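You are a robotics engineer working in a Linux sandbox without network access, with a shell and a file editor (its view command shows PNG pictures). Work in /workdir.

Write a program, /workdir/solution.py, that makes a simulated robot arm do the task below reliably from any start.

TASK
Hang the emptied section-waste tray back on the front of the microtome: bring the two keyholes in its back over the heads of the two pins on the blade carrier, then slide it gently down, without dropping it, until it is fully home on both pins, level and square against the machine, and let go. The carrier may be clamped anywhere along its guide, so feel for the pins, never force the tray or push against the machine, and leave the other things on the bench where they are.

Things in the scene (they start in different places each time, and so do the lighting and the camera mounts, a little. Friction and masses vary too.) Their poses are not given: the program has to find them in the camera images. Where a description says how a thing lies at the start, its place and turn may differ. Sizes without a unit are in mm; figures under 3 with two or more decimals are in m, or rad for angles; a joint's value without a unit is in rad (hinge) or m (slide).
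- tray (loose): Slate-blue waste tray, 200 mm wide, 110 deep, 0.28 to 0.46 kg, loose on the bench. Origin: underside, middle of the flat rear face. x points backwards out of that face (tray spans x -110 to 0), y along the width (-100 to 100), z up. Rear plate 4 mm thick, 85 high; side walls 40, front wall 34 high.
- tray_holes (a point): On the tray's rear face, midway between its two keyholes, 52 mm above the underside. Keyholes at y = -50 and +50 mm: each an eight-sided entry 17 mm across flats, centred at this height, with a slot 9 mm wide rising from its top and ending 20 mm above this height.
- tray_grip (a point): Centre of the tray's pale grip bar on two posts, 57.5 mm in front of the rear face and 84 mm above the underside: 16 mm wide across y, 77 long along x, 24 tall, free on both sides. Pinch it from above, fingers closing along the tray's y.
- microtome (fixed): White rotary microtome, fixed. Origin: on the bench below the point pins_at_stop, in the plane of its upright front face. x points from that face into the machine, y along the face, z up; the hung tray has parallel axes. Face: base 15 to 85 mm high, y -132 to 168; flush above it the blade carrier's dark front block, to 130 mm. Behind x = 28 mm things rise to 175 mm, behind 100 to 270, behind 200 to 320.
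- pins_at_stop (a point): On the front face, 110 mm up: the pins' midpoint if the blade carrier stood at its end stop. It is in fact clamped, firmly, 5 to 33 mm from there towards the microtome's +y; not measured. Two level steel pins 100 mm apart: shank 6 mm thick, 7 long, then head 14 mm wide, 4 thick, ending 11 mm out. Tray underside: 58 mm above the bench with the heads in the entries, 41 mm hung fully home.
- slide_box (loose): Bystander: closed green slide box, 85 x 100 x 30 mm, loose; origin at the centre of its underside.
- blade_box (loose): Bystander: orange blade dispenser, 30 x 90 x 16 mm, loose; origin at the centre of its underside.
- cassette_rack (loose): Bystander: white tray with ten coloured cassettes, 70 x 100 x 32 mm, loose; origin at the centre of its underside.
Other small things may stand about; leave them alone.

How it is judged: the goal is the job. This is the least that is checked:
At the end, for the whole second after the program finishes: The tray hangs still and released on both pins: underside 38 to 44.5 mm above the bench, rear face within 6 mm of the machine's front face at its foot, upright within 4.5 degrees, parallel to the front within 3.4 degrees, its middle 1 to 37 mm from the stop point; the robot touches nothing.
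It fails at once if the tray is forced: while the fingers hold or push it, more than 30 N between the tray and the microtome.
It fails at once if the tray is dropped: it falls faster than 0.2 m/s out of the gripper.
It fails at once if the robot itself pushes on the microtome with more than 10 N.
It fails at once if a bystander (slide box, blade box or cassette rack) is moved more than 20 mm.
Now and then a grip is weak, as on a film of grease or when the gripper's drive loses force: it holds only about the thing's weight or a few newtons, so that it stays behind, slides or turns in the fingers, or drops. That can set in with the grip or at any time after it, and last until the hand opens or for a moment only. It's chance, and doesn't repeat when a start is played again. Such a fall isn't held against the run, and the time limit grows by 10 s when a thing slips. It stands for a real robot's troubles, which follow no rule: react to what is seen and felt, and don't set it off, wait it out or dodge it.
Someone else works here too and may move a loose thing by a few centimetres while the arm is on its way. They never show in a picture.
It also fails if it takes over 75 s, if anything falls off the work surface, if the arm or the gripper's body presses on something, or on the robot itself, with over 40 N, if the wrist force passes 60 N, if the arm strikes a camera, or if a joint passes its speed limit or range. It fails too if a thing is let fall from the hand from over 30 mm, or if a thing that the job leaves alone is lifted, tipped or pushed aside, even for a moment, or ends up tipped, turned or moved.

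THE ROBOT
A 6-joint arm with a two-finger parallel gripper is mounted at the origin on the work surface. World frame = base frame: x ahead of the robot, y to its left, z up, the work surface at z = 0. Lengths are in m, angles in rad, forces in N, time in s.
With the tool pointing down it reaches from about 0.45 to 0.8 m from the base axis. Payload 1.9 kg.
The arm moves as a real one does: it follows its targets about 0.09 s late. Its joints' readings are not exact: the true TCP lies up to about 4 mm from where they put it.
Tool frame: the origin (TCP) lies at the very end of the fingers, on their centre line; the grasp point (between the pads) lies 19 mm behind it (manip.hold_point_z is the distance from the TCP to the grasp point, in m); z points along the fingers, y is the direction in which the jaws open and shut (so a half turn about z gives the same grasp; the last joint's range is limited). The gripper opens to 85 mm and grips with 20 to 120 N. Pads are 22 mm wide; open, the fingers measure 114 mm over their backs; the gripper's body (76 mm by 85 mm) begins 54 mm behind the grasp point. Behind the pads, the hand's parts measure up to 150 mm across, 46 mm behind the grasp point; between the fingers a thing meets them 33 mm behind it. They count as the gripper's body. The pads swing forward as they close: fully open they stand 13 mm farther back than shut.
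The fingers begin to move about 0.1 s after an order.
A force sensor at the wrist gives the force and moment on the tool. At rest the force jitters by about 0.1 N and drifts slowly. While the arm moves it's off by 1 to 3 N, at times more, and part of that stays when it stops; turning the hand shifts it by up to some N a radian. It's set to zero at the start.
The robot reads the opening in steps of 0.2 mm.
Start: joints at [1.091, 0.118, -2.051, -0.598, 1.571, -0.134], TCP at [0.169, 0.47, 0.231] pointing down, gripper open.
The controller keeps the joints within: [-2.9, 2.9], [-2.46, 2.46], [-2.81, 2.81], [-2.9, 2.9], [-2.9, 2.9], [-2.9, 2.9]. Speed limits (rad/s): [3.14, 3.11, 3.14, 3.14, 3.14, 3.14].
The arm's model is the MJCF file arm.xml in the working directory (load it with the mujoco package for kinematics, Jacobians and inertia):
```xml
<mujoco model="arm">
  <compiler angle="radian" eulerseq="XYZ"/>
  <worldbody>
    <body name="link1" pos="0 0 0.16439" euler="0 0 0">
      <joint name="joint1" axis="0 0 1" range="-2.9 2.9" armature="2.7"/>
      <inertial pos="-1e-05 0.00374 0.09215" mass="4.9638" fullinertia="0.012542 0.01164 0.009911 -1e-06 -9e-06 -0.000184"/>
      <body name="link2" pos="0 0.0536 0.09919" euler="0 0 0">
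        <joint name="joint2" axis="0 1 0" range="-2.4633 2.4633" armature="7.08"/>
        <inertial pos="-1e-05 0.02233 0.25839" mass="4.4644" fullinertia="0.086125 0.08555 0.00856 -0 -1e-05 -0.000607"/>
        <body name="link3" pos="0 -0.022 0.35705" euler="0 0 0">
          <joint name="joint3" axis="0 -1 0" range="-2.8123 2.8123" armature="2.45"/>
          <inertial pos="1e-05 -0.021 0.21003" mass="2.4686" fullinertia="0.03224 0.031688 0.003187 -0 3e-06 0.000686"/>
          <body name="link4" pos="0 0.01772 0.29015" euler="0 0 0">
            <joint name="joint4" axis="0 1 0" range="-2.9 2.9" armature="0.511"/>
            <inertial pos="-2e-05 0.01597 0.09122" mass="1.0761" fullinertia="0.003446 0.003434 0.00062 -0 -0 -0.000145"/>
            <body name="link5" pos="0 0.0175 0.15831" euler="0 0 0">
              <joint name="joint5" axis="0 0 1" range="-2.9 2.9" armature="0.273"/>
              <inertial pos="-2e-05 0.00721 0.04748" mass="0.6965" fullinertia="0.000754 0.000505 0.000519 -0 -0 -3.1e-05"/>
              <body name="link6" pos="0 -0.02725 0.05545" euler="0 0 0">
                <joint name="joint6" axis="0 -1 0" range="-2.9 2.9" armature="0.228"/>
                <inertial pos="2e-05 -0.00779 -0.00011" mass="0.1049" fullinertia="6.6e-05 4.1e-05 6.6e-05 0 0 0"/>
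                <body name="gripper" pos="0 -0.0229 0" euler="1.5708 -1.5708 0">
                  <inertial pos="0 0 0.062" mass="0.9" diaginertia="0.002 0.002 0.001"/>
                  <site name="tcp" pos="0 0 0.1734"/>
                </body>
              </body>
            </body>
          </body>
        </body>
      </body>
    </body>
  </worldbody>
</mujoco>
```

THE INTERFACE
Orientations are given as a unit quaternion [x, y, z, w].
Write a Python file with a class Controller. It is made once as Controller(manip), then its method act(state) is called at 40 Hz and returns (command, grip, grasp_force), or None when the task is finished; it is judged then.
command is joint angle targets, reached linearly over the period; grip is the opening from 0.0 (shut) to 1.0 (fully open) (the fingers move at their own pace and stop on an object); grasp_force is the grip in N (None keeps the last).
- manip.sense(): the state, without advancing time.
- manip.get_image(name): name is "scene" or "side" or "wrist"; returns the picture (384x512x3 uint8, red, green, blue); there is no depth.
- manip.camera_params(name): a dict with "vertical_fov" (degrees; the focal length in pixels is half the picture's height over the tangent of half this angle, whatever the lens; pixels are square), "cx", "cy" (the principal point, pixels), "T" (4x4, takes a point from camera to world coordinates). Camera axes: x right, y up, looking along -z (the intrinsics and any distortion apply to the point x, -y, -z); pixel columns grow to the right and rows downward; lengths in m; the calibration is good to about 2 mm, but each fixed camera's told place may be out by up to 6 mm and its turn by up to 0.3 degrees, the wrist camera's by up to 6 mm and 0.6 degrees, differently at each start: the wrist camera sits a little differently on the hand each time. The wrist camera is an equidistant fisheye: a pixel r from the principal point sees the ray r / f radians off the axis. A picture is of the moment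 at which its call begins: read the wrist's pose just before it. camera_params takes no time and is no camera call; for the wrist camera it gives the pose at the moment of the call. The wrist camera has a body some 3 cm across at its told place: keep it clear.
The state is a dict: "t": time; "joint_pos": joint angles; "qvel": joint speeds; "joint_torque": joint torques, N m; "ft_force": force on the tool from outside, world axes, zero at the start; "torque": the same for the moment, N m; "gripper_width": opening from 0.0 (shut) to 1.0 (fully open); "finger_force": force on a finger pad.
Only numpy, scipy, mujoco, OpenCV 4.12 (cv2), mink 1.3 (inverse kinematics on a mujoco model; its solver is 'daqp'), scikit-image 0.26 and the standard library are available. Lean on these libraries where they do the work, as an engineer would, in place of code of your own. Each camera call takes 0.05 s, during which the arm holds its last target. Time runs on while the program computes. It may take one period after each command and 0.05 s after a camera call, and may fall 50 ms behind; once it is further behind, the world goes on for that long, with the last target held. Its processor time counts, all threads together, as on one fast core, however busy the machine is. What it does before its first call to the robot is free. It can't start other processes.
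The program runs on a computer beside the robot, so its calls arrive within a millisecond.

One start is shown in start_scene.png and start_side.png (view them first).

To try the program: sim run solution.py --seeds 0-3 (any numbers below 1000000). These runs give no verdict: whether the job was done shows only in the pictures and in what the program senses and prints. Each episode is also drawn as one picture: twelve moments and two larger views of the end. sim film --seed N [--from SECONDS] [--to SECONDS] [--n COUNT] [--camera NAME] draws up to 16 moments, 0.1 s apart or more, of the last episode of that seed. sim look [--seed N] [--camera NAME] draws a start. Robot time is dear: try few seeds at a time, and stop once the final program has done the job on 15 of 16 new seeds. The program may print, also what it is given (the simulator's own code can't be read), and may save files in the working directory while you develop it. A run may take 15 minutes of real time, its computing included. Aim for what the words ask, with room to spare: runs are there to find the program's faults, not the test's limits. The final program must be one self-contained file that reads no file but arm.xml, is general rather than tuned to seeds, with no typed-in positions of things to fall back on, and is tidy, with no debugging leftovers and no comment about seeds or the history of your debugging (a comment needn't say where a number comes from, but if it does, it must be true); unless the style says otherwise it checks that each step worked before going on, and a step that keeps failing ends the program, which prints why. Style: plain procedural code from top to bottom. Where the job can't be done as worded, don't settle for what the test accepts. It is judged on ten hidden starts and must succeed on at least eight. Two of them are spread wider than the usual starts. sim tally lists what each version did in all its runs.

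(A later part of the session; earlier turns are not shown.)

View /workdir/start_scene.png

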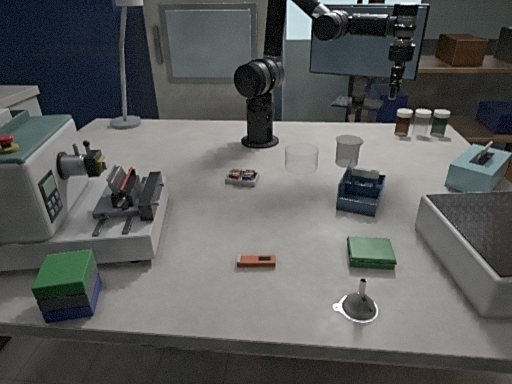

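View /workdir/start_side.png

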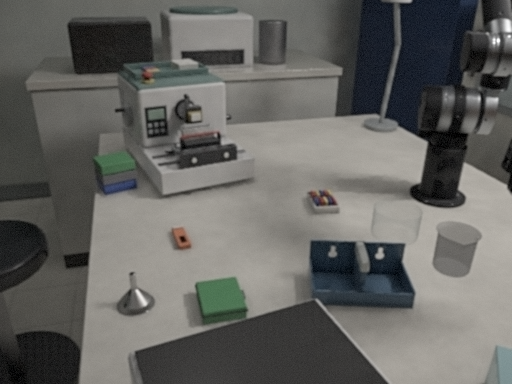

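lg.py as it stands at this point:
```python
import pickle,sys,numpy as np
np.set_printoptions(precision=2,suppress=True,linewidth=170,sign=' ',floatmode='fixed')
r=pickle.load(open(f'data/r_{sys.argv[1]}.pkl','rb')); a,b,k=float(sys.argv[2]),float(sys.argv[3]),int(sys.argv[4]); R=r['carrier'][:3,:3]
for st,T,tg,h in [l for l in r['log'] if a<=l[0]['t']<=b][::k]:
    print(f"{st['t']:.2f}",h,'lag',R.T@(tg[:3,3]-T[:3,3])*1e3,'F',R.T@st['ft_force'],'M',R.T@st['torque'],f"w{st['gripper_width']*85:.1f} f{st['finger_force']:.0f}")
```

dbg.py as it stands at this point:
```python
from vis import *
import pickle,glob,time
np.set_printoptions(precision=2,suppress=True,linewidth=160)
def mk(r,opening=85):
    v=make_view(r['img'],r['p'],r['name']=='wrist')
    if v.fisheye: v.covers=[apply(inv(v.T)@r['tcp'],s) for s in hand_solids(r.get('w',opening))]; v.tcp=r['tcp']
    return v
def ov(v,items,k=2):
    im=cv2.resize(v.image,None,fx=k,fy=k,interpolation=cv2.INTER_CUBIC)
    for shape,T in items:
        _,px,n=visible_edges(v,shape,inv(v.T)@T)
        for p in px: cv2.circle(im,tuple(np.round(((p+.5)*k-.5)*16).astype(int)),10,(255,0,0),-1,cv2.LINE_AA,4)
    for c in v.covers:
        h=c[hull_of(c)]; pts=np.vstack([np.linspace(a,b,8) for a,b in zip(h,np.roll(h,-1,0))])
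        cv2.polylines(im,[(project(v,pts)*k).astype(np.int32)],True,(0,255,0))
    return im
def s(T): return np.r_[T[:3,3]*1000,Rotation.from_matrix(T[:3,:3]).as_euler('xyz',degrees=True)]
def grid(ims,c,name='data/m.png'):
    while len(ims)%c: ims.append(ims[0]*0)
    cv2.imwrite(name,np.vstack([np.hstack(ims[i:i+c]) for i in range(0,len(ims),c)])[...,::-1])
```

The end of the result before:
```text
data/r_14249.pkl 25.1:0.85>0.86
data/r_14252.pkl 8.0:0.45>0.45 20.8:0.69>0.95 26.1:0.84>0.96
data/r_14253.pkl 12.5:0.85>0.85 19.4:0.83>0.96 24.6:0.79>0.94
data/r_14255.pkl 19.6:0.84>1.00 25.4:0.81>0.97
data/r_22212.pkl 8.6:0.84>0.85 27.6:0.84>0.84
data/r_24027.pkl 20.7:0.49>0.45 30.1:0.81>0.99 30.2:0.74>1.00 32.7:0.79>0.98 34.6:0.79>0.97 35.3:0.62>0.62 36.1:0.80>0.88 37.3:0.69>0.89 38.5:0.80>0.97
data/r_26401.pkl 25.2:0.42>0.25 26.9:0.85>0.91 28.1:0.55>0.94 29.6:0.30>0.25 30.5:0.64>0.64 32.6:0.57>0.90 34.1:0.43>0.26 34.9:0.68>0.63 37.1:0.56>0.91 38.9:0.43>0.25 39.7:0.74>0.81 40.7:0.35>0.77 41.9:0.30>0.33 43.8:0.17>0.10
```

```bash
cd /workdir; rm data/r_*; for k in B C; do sed -n '/^_n=dict/,$p' inj$k.py > tail$k.py; done
cat > tailA.py <<'E'
_n=dict(c=0)
_b=bring_to_pins
def bring_to_pins(robot):
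    if _n['c']==0: _n['c']=1; raise Setback('INJ over thing')
    yield from _b(robot)
def go_to_clear_place(robot):
    T=robot.target@tray_in_hand(robot); q=apply(inv(T),robot.things)[:,:2]/MM
    c=q[np.argmin(np.linalg.norm(q-(-55,0),axis=1))]; c=q[np.linalg.norm(q-c,axis=1)<110].mean(0); print('box',c)
    yield from move(robot,moved(robot.target,T[:3,:3]@np.r_[c-(-55,np.sign(c[1])*100),0]*MM))
def lower_to_bench(robot,f=lower_to_bench):
    yield from f(robot); print('lowest',lowest_point(robot))
    T=robot.target@tray_in_hand(robot); q=apply(inv(T),robot.things)[:,:2]/MM; c=q[np.linalg.norm(q-(-55,0),axis=1)<130].mean(0)
    P=T@shift(0,np.sign(c[1])*58,0)
    yield from move(robot,P@pose(rotvec=(np.sign(c[1])*9.5*DEG,0,0))@inv(P)@robot.target)
E
for k in A B C; do cat dev.py tail$k.py > inj$k.py; done
sim run injA.py --seeds 7; sim run injB.py --seeds 23; sim run injC.py --seeds 3
```

```text
seed 7: ran (14.55 s, 0.25 s of it while the program computed)
  peaks (forces smoothed over 0.04 s; joint_speed as a share of its limit): {'wrist_N': 14.15, 'joint_speed': 0.66}
  printed:
    11.4 s: INJ over thing
    box [-106.1   159.43]
    lowest 0.030787477191677657
    13.2 s: stopped, because the hand met something on its way
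    data/r_29249.pkl C [ 469.4  -204.26  111.21   -0.11   -0.15  -95.93] X [ 2.28 -0.39 -0.54  0.17  0.21 -0.01]
    C0.99 C0.96 C0.70 T0.96 T0.90 T0.97 T0.97 T0.97 T0.89 T0.92 T0.91
seed 7 drawn, picture: /workdir/pics/film_18_7.png
1 run
seed 23: ran (44.26 s, 0.43 s of it while the program computed)
  peaks (forces smoothed over 0.04 s; joint_speed as a share of its limit): {'wrist_N': 24.05, 'joint_speed': 0.64}; upsets: ['tray was moved 27 mm at 0.9 s']
  printed:
    16.6 s: INJ before heads
    DBG hangs 0.45514950166112955 [ 2.94 -8.86 -1.78  0.41  0.05  0.03]
    DBG peck 0 0 0.3476390867143382 29.875
    30.1 s: INJ threaded
    DBG borne [ -0.81   0.3  -17.94] [ 0.47 -0.95  3.07]
    DBG hangs 0.9741935483870968 [ 0.29  0.1  -0.31 -0.05 -0.04  0.01]
    41.8 s: the hand met something on its way
    42.9 s: stopped, because the hand met something on its way
    data/r_30462.pkl C [577.73  -4.97 111.61   0.15  -0.17 -82.75] X [-0.37  1.98 -3.27  0.25  0.42 -0.18]
    C0.99 C0.97 C0.76 T0.94 T0.96 T0.94 T0.95 T0.91 T0.94 T0.94 T0.94 T0.95 T0.97 T0.99 T0.99 T0.97 C0.86 T0.98 T0.95 T0.95 T0.46 T0.95 T0.91 T0.94 T0.93 T0.96 T0.97 T0.99 T0.97 C0.86 T0.96 T0.96 T0.98 T0.99 T0.99 T0.97 T0.85 T0.91 T0.92 T0.92 T0.89
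seed 23 drawn, picture: /workdir/pics/film_19_23.png
1 run
seed 3: ran (17.65 s, 0.15 s of it while the program computed)
  peaks (forces smoothed over 0.04 s; joint_speed as a share of its limit): {'wrist_N': 36.09, 'joint_speed': 0.65}; upsets: ['tray was moved 25 mm at 1.2 s']
  printed:
    15.2 s: the tray has slipped in the fingers
    16.4 s: stopped, because the hand met something on its way
    data/r_468.pkl C [ 586.78 -204.57  111.29   -0.12    0.05  -88.1 ] X [-0.38  0.13 -1.7  -0.01 -0.03 -0.06]
    C1.00 C0.99 C0.73 T0.97 T0.96 T0.99 T0.98 T0.98 T0.99 T0.99 T0.99 T0.99 T0.99 T1.00 T0.99 T0.99 T0.67 T0.66 T0.65 T0.92
seed 3 drawn, picture: /workdir/pics/film_20_3.png
1 run
```

```bash
cd /workdir; python lg.py 468 14 17 2; echo; python lg.py 30462 37.5 43 3;  python - <<'E'
from dbg import *
r=pickle.load(open('data/r_468.pkl','rb')); ims=[]
for v in r['views'][-4:]:
    print(v.t,s(inv(r['carrier'])@v.tcp))
    for f in v.fits: print('   ',s(inv(v.tcp)@f[3]),f[4])
    ims.append(ov(v,[(TRAY_SHAPE,v.fits[-1][3])]))
grid(ims,2)
E
sim film --seed 3 --from 14.4 --to 16.6 --n 12
```

View /workdir/data/m.png

```text
14.00 [-212.66    2.37    3.90] lag [ 0.16  0.01 -0.03] F [-0.29 -0.39 -4.64] M [ 0.02 -0.05 -0.02] w15.3 f59
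14.05 [-213.00    3.41    3.91] lag [ 0.17  0.00 -0.04] F [-0.37 -1.14 -4.44] M [-0.02 -0.03 -0.01] w15.1 f58
14.10 [-213.36    4.59    3.92] lag [ 0.17  0.00 -0.04] F [-0.30 -0.70 -4.71] M [-0.00 -0.01  0.04] w15.1 f55
14.15 [-214.00    6.90    3.92] lag [ 0.20 -0.01 -0.04] F [-0.47 -0.74 -4.40] M [ 0.06 -0.02  0.02] w15.1 f60
14.20 [-214.57    9.53    3.92] lag [ 0.19  0.01 -0.04] F [-0.53 -0.08 -5.28] M [ 0.03  0.04  0.01] w15.1 f60
14.25 [-215.02   12.39    3.93] lag [ 0.17 -0.00 -0.04] F [-0.20 -0.51 -5.29] M [ 0.01 -0.00  0.01] w15.1 f60
14.30 [-215.37   15.61    3.93] lag [ 0.17  0.01 -0.03] F [-0.50  0.13 -4.84] M [-0.01 -0.04  0.01] w15.1 f60
14.40 [-215.47   22.71    3.96] lag [ 0.16 -0.00 -0.05] F [ 0.18 -0.24 -4.93] M [-0.00 -0.04 -0.02] w15.1 f60
14.45 [-215.32   24.84    3.96] lag [ 0.16  0.00 -0.05] F [-0.29 -0.38 -5.15] M [-0.00 -0.03 -0.00] w15.1 f60
14.50 [-215.09   27.06    3.97] lag [ 0.17 -0.00 -0.04] F [-0.22 -0.28 -4.84] M [-0.02 -0.03  0.04] w15.1 f60
14.55 [-214.41   31.11    3.97] lag [ 0.17  0.01 -0.04] F [ 0.16 -0.39 -5.06] M [-0.00 -0.04  0.01] w15.1 f60
14.60 [-213.36   35.36    3.98] lag [ 0.16  0.00 -0.04] F [ 0.55  0.00 -4.94] M [-0.01 -0.02 -0.00] w15.1 f60
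14.65 [-211.95   39.57    4.00] lag [ 0.16 -0.01 -0.05] F [ 0.85  0.14 -4.49] M [-0.01 -0.04  0.00] w15.1 f60
14.70 [-210.08   43.96    4.02] lag [ 0.17 -0.00 -0.06] F [-0.02 -0.61 -4.58] M [-0.01 -0.04  0.00] w15.1 f60
14.80 [-205.09   52.38    4.02] lag [ 0.18 -0.00 -0.04] F [ 0.61 -0.01 -4.87] M [-0.00 -0.04 -0.05] w15.1 f60
14.85 [-203.34   54.65    4.03] lag [ 0.16  0.00 -0.04] F [ 0.81 -0.43 -4.32] M [ 0.00 -0.04 -0.01] w15.1 f60
14.90 [-201.48   56.84    4.02] lag [ 0.16  0.01 -0.03] F [ 0.64 -0.71 -5.23] M [-0.02 -0.02  0.05] w15.1 f60
14.95 [-197.85   60.57    4.05] lag [ 0.17 -0.00 -0.05] F [-0.15 -0.29 -4.97] M [-0.02 -0.01  0.01] w15.1 f60
15.00 [-193.74   64.02    4.06] lag [ 0.18  0.01 -0.04] F [ 0.36 -0.07 -5.33] M [-0.03 -0.03  0.00] w15.1 f60
15.05 [-189.39   67.01    4.06] lag [ 0.16  0.01 -0.03] F [ 0.98 -0.90 -4.88] M [-0.02 -0.01  0.00] w15.1 f60
15.10 [-184.54   69.71    4.06] lag [ 0.17  0.01 -0.03] F [ 0.35  0.27 -3.61] M [-0.02 -0.03  0.00] w15.1 f60
15.25 [-171.38   73.25    0.73] lag [ 0.26 -0.01 -0.04] F [ 0.31 -0.34 -4.87] M [-0.03 -0.03 -0.06] w15.1 f60
15.30 [-171.00   73.33    0.73] lag [ 0.96 -0.17 -0.05] F [ 0.23 -0.11 -4.97] M [-0.04 -0.01  0.02] w15.1 f60
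15.35 [-170.58   73.42    0.73] lag [ 2.36 -0.47 -0.08] F [-0.12  0.07 -5.06] M [-0.03  0.01  0.01] w15.1 f60
15.40 [-169.17   73.56    0.75] lag [ 3.97 -0.88 -0.15] F [-0.46  0.32 -5.43] M [-0.01  0.05 -0.00] w15.1 f60
15.45 [-166.62   73.66    0.74] lag [ 5.51 -1.34 -0.21] F [-0.18 -0.34 -4.68] M [-0.01  0.04  0.01] w15.1 f60
15.50 [-162.60   73.71    0.74] lag [ 6.88 -1.84 -0.28] F [-0.35  0.66 -4.73] M [-0.02  0.04  0.01] w15.1 f60
15.55 [-157.15   73.65    0.76] lag [ 8.09 -2.37 -0.38] F [-0.01  0.75 -5.46] M [-0.03  0.04  0.01] w15.1 f60
15.60 [-150.48   73.32    0.77] lag [ 9.18 -2.88 -0.44] F [-0.22  0.34 -5.57] M [-0.01  0.03  0.01] w15.1 f60
15.65 [-142.68   72.43    0.62] lag [10.15 -3.17 -0.34] F [-0.35  1.30 -4.02] M [-0.00  0.02  0.01] w15.1 f60
15.70 [-133.99   70.88    0.27] lag [11.07 -3.27 -0.06] F [ 0.92  1.54 -5.18] M [-0.02  0.02 -0.01] w15.1 f60
15.75 [-124.53   68.74   -0.10] lag [11.86 -3.32  0.22] F [ 0.35  0.11 -4.99] M [-0.04  0.03  0.01] w15.1 f60
15.80 [-114.55   66.02   -0.38] lag [12.53 -3.42  0.42] F [ 0.30  0.47 -5.37] M [-0.03  0.02  0.00] w15.1 f60
15.85 [-104.24   62.66   -0.59] lag [13.05 -3.51  0.55] F [ 0.45 -0.79 -6.35] M [-0.04  0.01  0.01] w15.1 f60
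15.90 [-93.91  58.65  -0.74] lag [13.44 -3.61  0.62] F [ 0.00 -0.43 -5.28] M [-0.02  0.04 -0.00] w15.1 f60
15.95 [-83.41  53.95  -0.80] lag [13.34 -3.60  0.62] F [ 0.43  0.53 -4.97] M [-0.04  0.02 -0.01] w15.1 f60
16.00 [-73.20  48.69  -0.81] lag [12.95 -3.52  0.59] F [ 0.76  0.66 -5.47] M [-0.03  0.01 -0.01] w15.1 f60
16.05 [-63.66  43.08  -0.73] lag [12.47 -3.45  0.48] F [ 0.67 -0.99 -5.90] M [-0.04  0.02 -0.01] w15.1 f60
16.10 [-54.94  37.30  -0.61] lag [11.84 -3.39  0.32] F [ 1.85  4.85 -8.76] M [ 1.27 -0.11  0.19] w15.1 f60
16.15 [-50.19  34.11   0.85] lag [ 7.24 -3.99 -1.08] F [-14.60  28.99  -1.61] M [ 5.87  2.61  1.97] w15.1 f91
16.20 [-46.96  32.51   2.78] lag [ 0.65 -4.51 -2.78] F [-9.72 39.13 -3.74] M [ 8.19  1.96  3.09] w15.1 f121
16.25 [-46.87  33.93   3.50] lag [-5.01 -3.94 -3.26] F [-5.85 27.21 -4.44] M [ 5.85  1.41  2.11] w15.1 f99
16.30 [-49.34  37.15   3.10] lag [-9.73 -2.40 -2.66] F [-1.01  4.80 -6.97] M [ 1.32  0.96  0.21] w15.1 f63

37.50 None lag [-0.04  0.17  0.43] F [ 0.17 -1.42  0.17] M [ 0.01  0.01 -0.01] w41.9 f0
37.58 None lag [ 0.03  0.17  0.44] F [ 0.27 -1.44  0.15] M [ 0.01 -0.00 -0.01] w30.7 f0
37.65 None lag [ 0.04  0.18  0.45] F [ 0.17 -1.55  0.21] M [ 0.01  0.01 -0.01] w19.4 f0
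37.73 None lag [ 0.07  0.07  0.34] F [ 0.49 -2.36  1.19] M [-0.12 -0.04  0.22] w15.3 f59
37.80 None lag [ 0.06  0.07  0.33] F [ 0.25 -2.27  1.33] M [-0.08  0.02  0.24] w15.3 f59
37.92 [ -3.20   0.31 -19.52] lag [ 0.13  0.05  0.34] F [ 0.28 -2.23  1.30] M [-0.08  0.02  0.23] w15.3 f59
38.00 [ -3.20   0.31 -19.52] lag [ 0.48 -0.03  0.40] F [ 0.30 -2.20  1.25] M [-0.09  0.02  0.24] w15.3 f59
38.08 [ -3.21   0.33 -19.50] lag [ 1.00 -0.17  0.46] F [ 0.17 -2.17  1.26] M [-0.08  0.01  0.23] w15.3 f59
38.15 [ -3.20   0.32 -19.52] lag [ 1.47 -0.28  0.55] F [ 0.34 -2.26  1.33] M [-0.09  0.02  0.23] w15.3 f59
38.23 [ -3.22   0.38 -19.52] lag [ 1.75 -0.31  0.59] F [ 1.19  0.64  0.37] M [ 0.42 -0.19  0.11] w15.1 f59
38.30 [ -3.26   0.30 -19.54] lag [ 1.80 -0.18  0.55] F [ 1.50  0.14 -0.63] M [ 0.35 -0.27  0.05] w15.1 f59
38.38 [ -3.24   0.11 -19.61] lag [ 1.76  0.01  0.63] F [-0.15 -0.90 -0.75] M [ 0.17 -0.08  0.04] w15.1 f59
38.45 [ -3.13   0.03 -19.54] lag [ 1.64  0.08  0.70] F [-1.04 -1.39 -1.15] M [ 0.08  0.12  0.05] w15.1 f58
38.52 [ -2.91   0.00 -19.38] lag [ 1.41  0.09  0.81] F [-1.02 -1.63 -2.65] M [ 0.01  0.32  0.06] w15.1 f58
38.60 [ -2.69  -0.00 -19.16] lag [ 1.18  0.09  0.94] F [-1.31 -1.70 -4.39] M [-0.04  0.52  0.12] w15.1 f58
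38.67 [ -2.52   0.10 -18.73] lag [ 1.01 -0.02  0.94] F [-2.42 -2.02 -4.68] M [-0.09  0.76  0.14] w15.1 f58
38.75 [ -2.44  -0.06 -18.36] lag [ 0.93  0.12  1.10] F [-2.93 -1.11 -4.89] M [ 0.14  0.88  0.16] w15.1 f58
38.83 [ -2.38  -0.34 -17.99] lag [ 0.86  0.39  1.32] F [-2.97 -1.17 -4.88] M [ 0.16  0.98  0.17] w15.1 f58
38.90 [ -2.33  -0.65 -17.60] lag [ 0.81  0.68  1.60] F [-3.40 -0.78 -4.61] M [ 0.14  1.04  0.20] w15.1 f58
38.98 [ -2.29  -0.93 -17.14] lag [ 0.78  0.94  1.87] F [-3.69 -0.99 -4.78] M [ 0.14  1.10  0.20] w15.1 f58
39.05 [ -2.26  -1.23 -16.65] lag [ 0.74  1.22  2.16] F [-3.81 -0.77 -4.99] M [ 0.11  1.12  0.22] w15.1 f58
39.12 [ -2.23  -1.45 -16.07] lag [ 0.71  1.43  2.42] F [-3.67 -0.01 -5.34] M [ 0.21  1.15  0.22] w15.1 f58
39.20 [ -2.17  -1.27 -15.12] lag [ 0.65  1.25  2.34] F [-4.73 -1.77 -5.10] M [-0.11  1.27  0.21] w15.1 f58
39.27 [ -2.13  -0.95 -14.01] lag [ 0.61  0.94  2.14] F [-5.05 -1.96 -5.16] M [-0.13  1.38  0.22] w15.1 f58
39.35 [ -2.10  -0.65 -12.85] lag [ 0.58  0.65  1.91] F [-5.30 -1.91 -5.75] M [-0.10  1.45  0.22] w15.1 f58
39.42 [ -2.08  -0.54 -11.82] lag [ 0.56  0.54  1.82] F [-5.08 -1.72 -5.50] M [-0.05  1.47  0.21] w15.1 f58
39.50 [ -2.07  -0.51 -10.86] lag [ 0.55  0.51  1.81] F [-5.28 -1.82 -5.50] M [-0.02  1.48  0.21] w15.1 f58
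39.58 [-2.07 -0.52 -9.94] lag [ 0.55  0.52  1.82] F [-5.34 -1.46 -5.31] M [-0.02  1.47  0.22] w15.1 f58
39.65 [-2.08 -0.52 -8.99] lag [ 0.56  0.52  1.80] F [-5.57 -1.25 -5.28] M [-0.02  1.48  0.20] w15.1 f58
39.73 [-2.07 -0.52 -8.06] lag [ 0.55  0.52  1.76] F [-5.40 -1.45 -5.40] M [-0.02  1.47  0.21] w15.1 f58
39.80 [-2.04 -0.51 -7.15] lag [ 0.52  0.51  1.71] F [-5.04 -1.98 -5.50] M [-0.01  1.48  0.21] w15.1 f58
39.88 [-2.05 -0.52 -6.28] lag [ 0.53  0.52  1.66] F [-4.88 -1.79 -5.85] M [-0.03  1.48  0.21] w15.1 f58
39.95 [-2.06 -0.51 -5.42] lag [ 0.54  0.52  1.59] F [-4.91 -1.89 -5.64] M [-0.03  1.48  0.20] w15.1 f58
40.02 [-2.04 -0.51 -4.63] lag [ 0.52  0.52  1.51] F [-4.88 -1.45 -5.83] M [-0.05  1.49  0.21] w15.1 f58
40.10 [-2.05 -0.52 -3.89] lag [ 0.53  0.52  1.42] F [-4.64 -1.29 -5.53] M [-0.03  1.49  0.20] w15.1 f58
40.17 [-2.05 -0.51 -3.21] lag [ 0.53  0.52  1.32] F [-5.05 -1.10 -5.74] M [-0.03  1.49  0.21] w15.1 f58
40.25 [-2.05 -0.50 -2.56] lag [ 0.53  0.50  1.19] F [-5.16 -1.58 -5.44] M [-0.02  1.50  0.22] w15.1 f58
40.33 [-2.05 -0.50 -2.03] lag [ 0.53  0.50  1.08] F [-4.94 -1.32 -5.52] M [-0.03  1.48  0.20] w15.1 f58
40.40 [-2.05 -0.49 -1.55] lag [ 0.54  0.50  0.96] F [-5.11 -1.39 -5.50] M [-0.02  1.49  0.21] w15.1 f58
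40.48 [-2.04 -0.50 -1.18] lag [ 0.52  0.50  0.84] F [-5.12 -1.29 -5.31] M [-0.02  1.48  0.21] w15.1 f58
40.55 [-2.04 -0.49 -0.87] lag [ 0.53  0.50  0.70] F [-4.98 -1.32 -5.29] M [-0.02  1.48  0.20] w15.1 f58
40.62 [-2.04 -0.50 -0.66] lag [ 0.52  0.50  0.57] F [-4.97 -1.34 -5.32] M [-0.02  1.49  0.20] w15.1 f58
40.70 [-2.03 -0.50 -0.55] lag [ 0.48  0.51  0.46] F [-5.01 -1.25 -5.37] M [-0.02  1.49  0.20] w15.1 f58
40.77 [-2.05 -0.50 -0.52] lag [ 0.34  0.50  0.43] F [-5.01 -1.34 -5.26] M [-0.03  1.47  0.21] w15.1 f58
40.85 [-2.04 -0.49 -0.50] lag [ 0.04  0.50  0.42] F [-5.09 -1.32 -5.30] M [ 0.00  1.49  0.22] w15.1 f58
40.92 [-2.04 -0.51 -0.52] lag [-0.37  0.51  0.44] F [-5.07 -1.36 -5.28] M [-0.01  1.49  0.20] w15.1 f58
41.00 [-2.04 -0.50 -0.51] lag [-0.91  0.50  0.42] F [-5.10 -1.33 -5.24] M [-0.01  1.48  0.21] w15.1 f58
41.08 [-2.05 -0.50 -0.52] lag [-1.54  0.50  0.43] F [-5.03 -1.37 -5.38] M [-0.01  1.48  0.21] w15.1 f58
41.15 [-2.04 -0.51 -0.52] lag [-2.29  0.51  0.44] F [-5.02 -1.31 -5.33] M [-0.01  1.49  0.21] w15.1 f58
41.23 [-2.04 -0.52 -0.51] lag [-3.09  0.50  0.43] F [-4.99 -1.19 -5.29] M [ 0.02  1.47  0.25] w15.1 f58
41.30 [-2.04 -0.60 -0.52] lag [-3.97  0.51  0.43] F [-4.63 -1.12 -5.01] M [ 0.03  1.44  0.34] w15.1 f59
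41.38 [-2.41 -0.63 -0.48] lag [-4.51  0.48  0.40] F [-3.08 -1.13 -4.51] M [ 0.04  0.93  0.29] w15.1 f59
41.45 [-3.32 -0.67 -0.39] lag [-4.53  0.43  0.33] F [-0.44 -1.47 -3.82] M [ 0.03  0.24  0.05] w15.1 f59
41.52 [-4.18 -0.65 -0.08] lag [-4.59  0.40  0.13] F [ 2.52 -1.54 -4.41] M [-0.01 -0.44  0.09] w15.1 f59
41.60 [-4.68 -0.66  0.10] lag [-4.68  0.46  0.11] F [ 7.54 -1.93 -5.60] M [-0.04 -1.44  0.30] w15.1 f59
41.67 [-4.83 -0.64  0.29] lag [-3.58  0.43  0.03] F [10.11 -1.68 -5.79] M [-0.05 -1.94  0.30] w15.1 f59
41.75 [-4.81 -0.62  0.32] lag [-2.65  0.40  0.00] F [ 9.86 -2.13 -5.28] M [-0.13 -1.89  0.32] w15.1 f59
41.88 [-4.60 -0.57  0.68] lag [-2.05  0.38 -0.02] F [ 9.90 -2.40 -5.46] M [-0.18 -1.90  0.31] w15.1 f59
41.95 [-4.61 -0.56  0.68] lag [-2.21  0.37 -0.02] F [ 9.80 -2.40 -5.46] M [-0.17 -1.90  0.32] w15.1 f59
42.02 [-4.61 -0.58  0.66] lag [-2.58  0.39 -0.01] F [ 9.88 -2.35 -5.42] M [-0.17 -1.89  0.32] w15.1 f59
42.10 [-4.62 -0.57  0.67] lag [-3.12  0.38 -0.02] F [ 9.67 -2.34 -5.49] M [-0.17 -1.90  0.31] w15.1 f59
42.17 [-4.61 -0.57  0.66] lag [-3.82  0.38 -0.01] F [ 9.93 -2.35 -5.36] M [-0.16 -1.90  0.32] w15.1 f59
42.25 [-4.62 -0.57  0.67] lag [-4.63  0.38 -0.02] F [ 9.87 -2.25 -5.49] M [-0.17 -1.89  0.32] w15.1 f59
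42.33 [-4.65 -0.59  0.64] lag [-5.49  0.40  0.01] F [11.65 -2.33 -6.48] M [-0.13 -2.23  0.35] w15.1 f59
42.40 [-4.73 -0.63  0.73] lag [-6.32  0.41 -0.01] F [13.38 -0.68 -6.47] M [ 0.22 -2.63  0.42] w15.1 f59
42.48 [-4.82 -0.72  0.80] lag [-7.12  0.45  0.01] F [15.50 -0.48 -7.37] M [ 0.23 -3.09  0.45] w15.1 f59
42.55 [-4.89 -0.78  0.88] lag [-7.87  0.47 -0.00] F [18.16 -0.47 -8.06] M [ 0.27 -3.58  0.50] w15.1 f59
42.62 [-4.95 -0.86  0.96] lag [-8.54  0.51 -0.01] F [20.46 -0.39 -8.99] M [ 0.30 -4.00  0.55] w15.1 f59
42.70 [-5.03 -0.93  1.02] lag [-8.45  0.54  0.00] F [22.37 -0.69 -9.51] M [ 0.27 -4.36  0.59] w15.1 f59
42.77 [-5.05 -0.96  1.04] lag [-7.68  0.55  0.01] F [22.38 -0.93 -9.19] M [ 0.23 -4.34  0.60] w15.1 f59
42.85 [-5.04 -0.96  1.05] lag [-6.85  0.56 -0.00] F [22.34 -0.94 -9.12] M [ 0.23 -4.35  0.59] w15.1 f59
14.35 [-160.18   19.97   15.34  179.87    0.04 -178.3 ]
    [  55.22    0.56   65.49 -179.94   -0.2     0.05] 0.6666666666666666
14.75 [-160.17   19.97   15.35  179.87   -0.03  150.04]
    [  55.24    0.5    65.51 -179.96   -0.18    0.03] 0.6608996539792388
15.15 [-160.17   19.97   15.35  179.92   -0.11  111.09]
    [  55.26    0.46   65.51 -179.96   -0.18    0.  ] 0.6527777777777778
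15.2 [-160.17   19.97   15.34  179.93   -0.11  105.51]
    [  52.99    0.54   66.7  -179.96   -1.57    0.  ] 0.9233449477351916
picture: /workdir/pics/part_0_3.png
```

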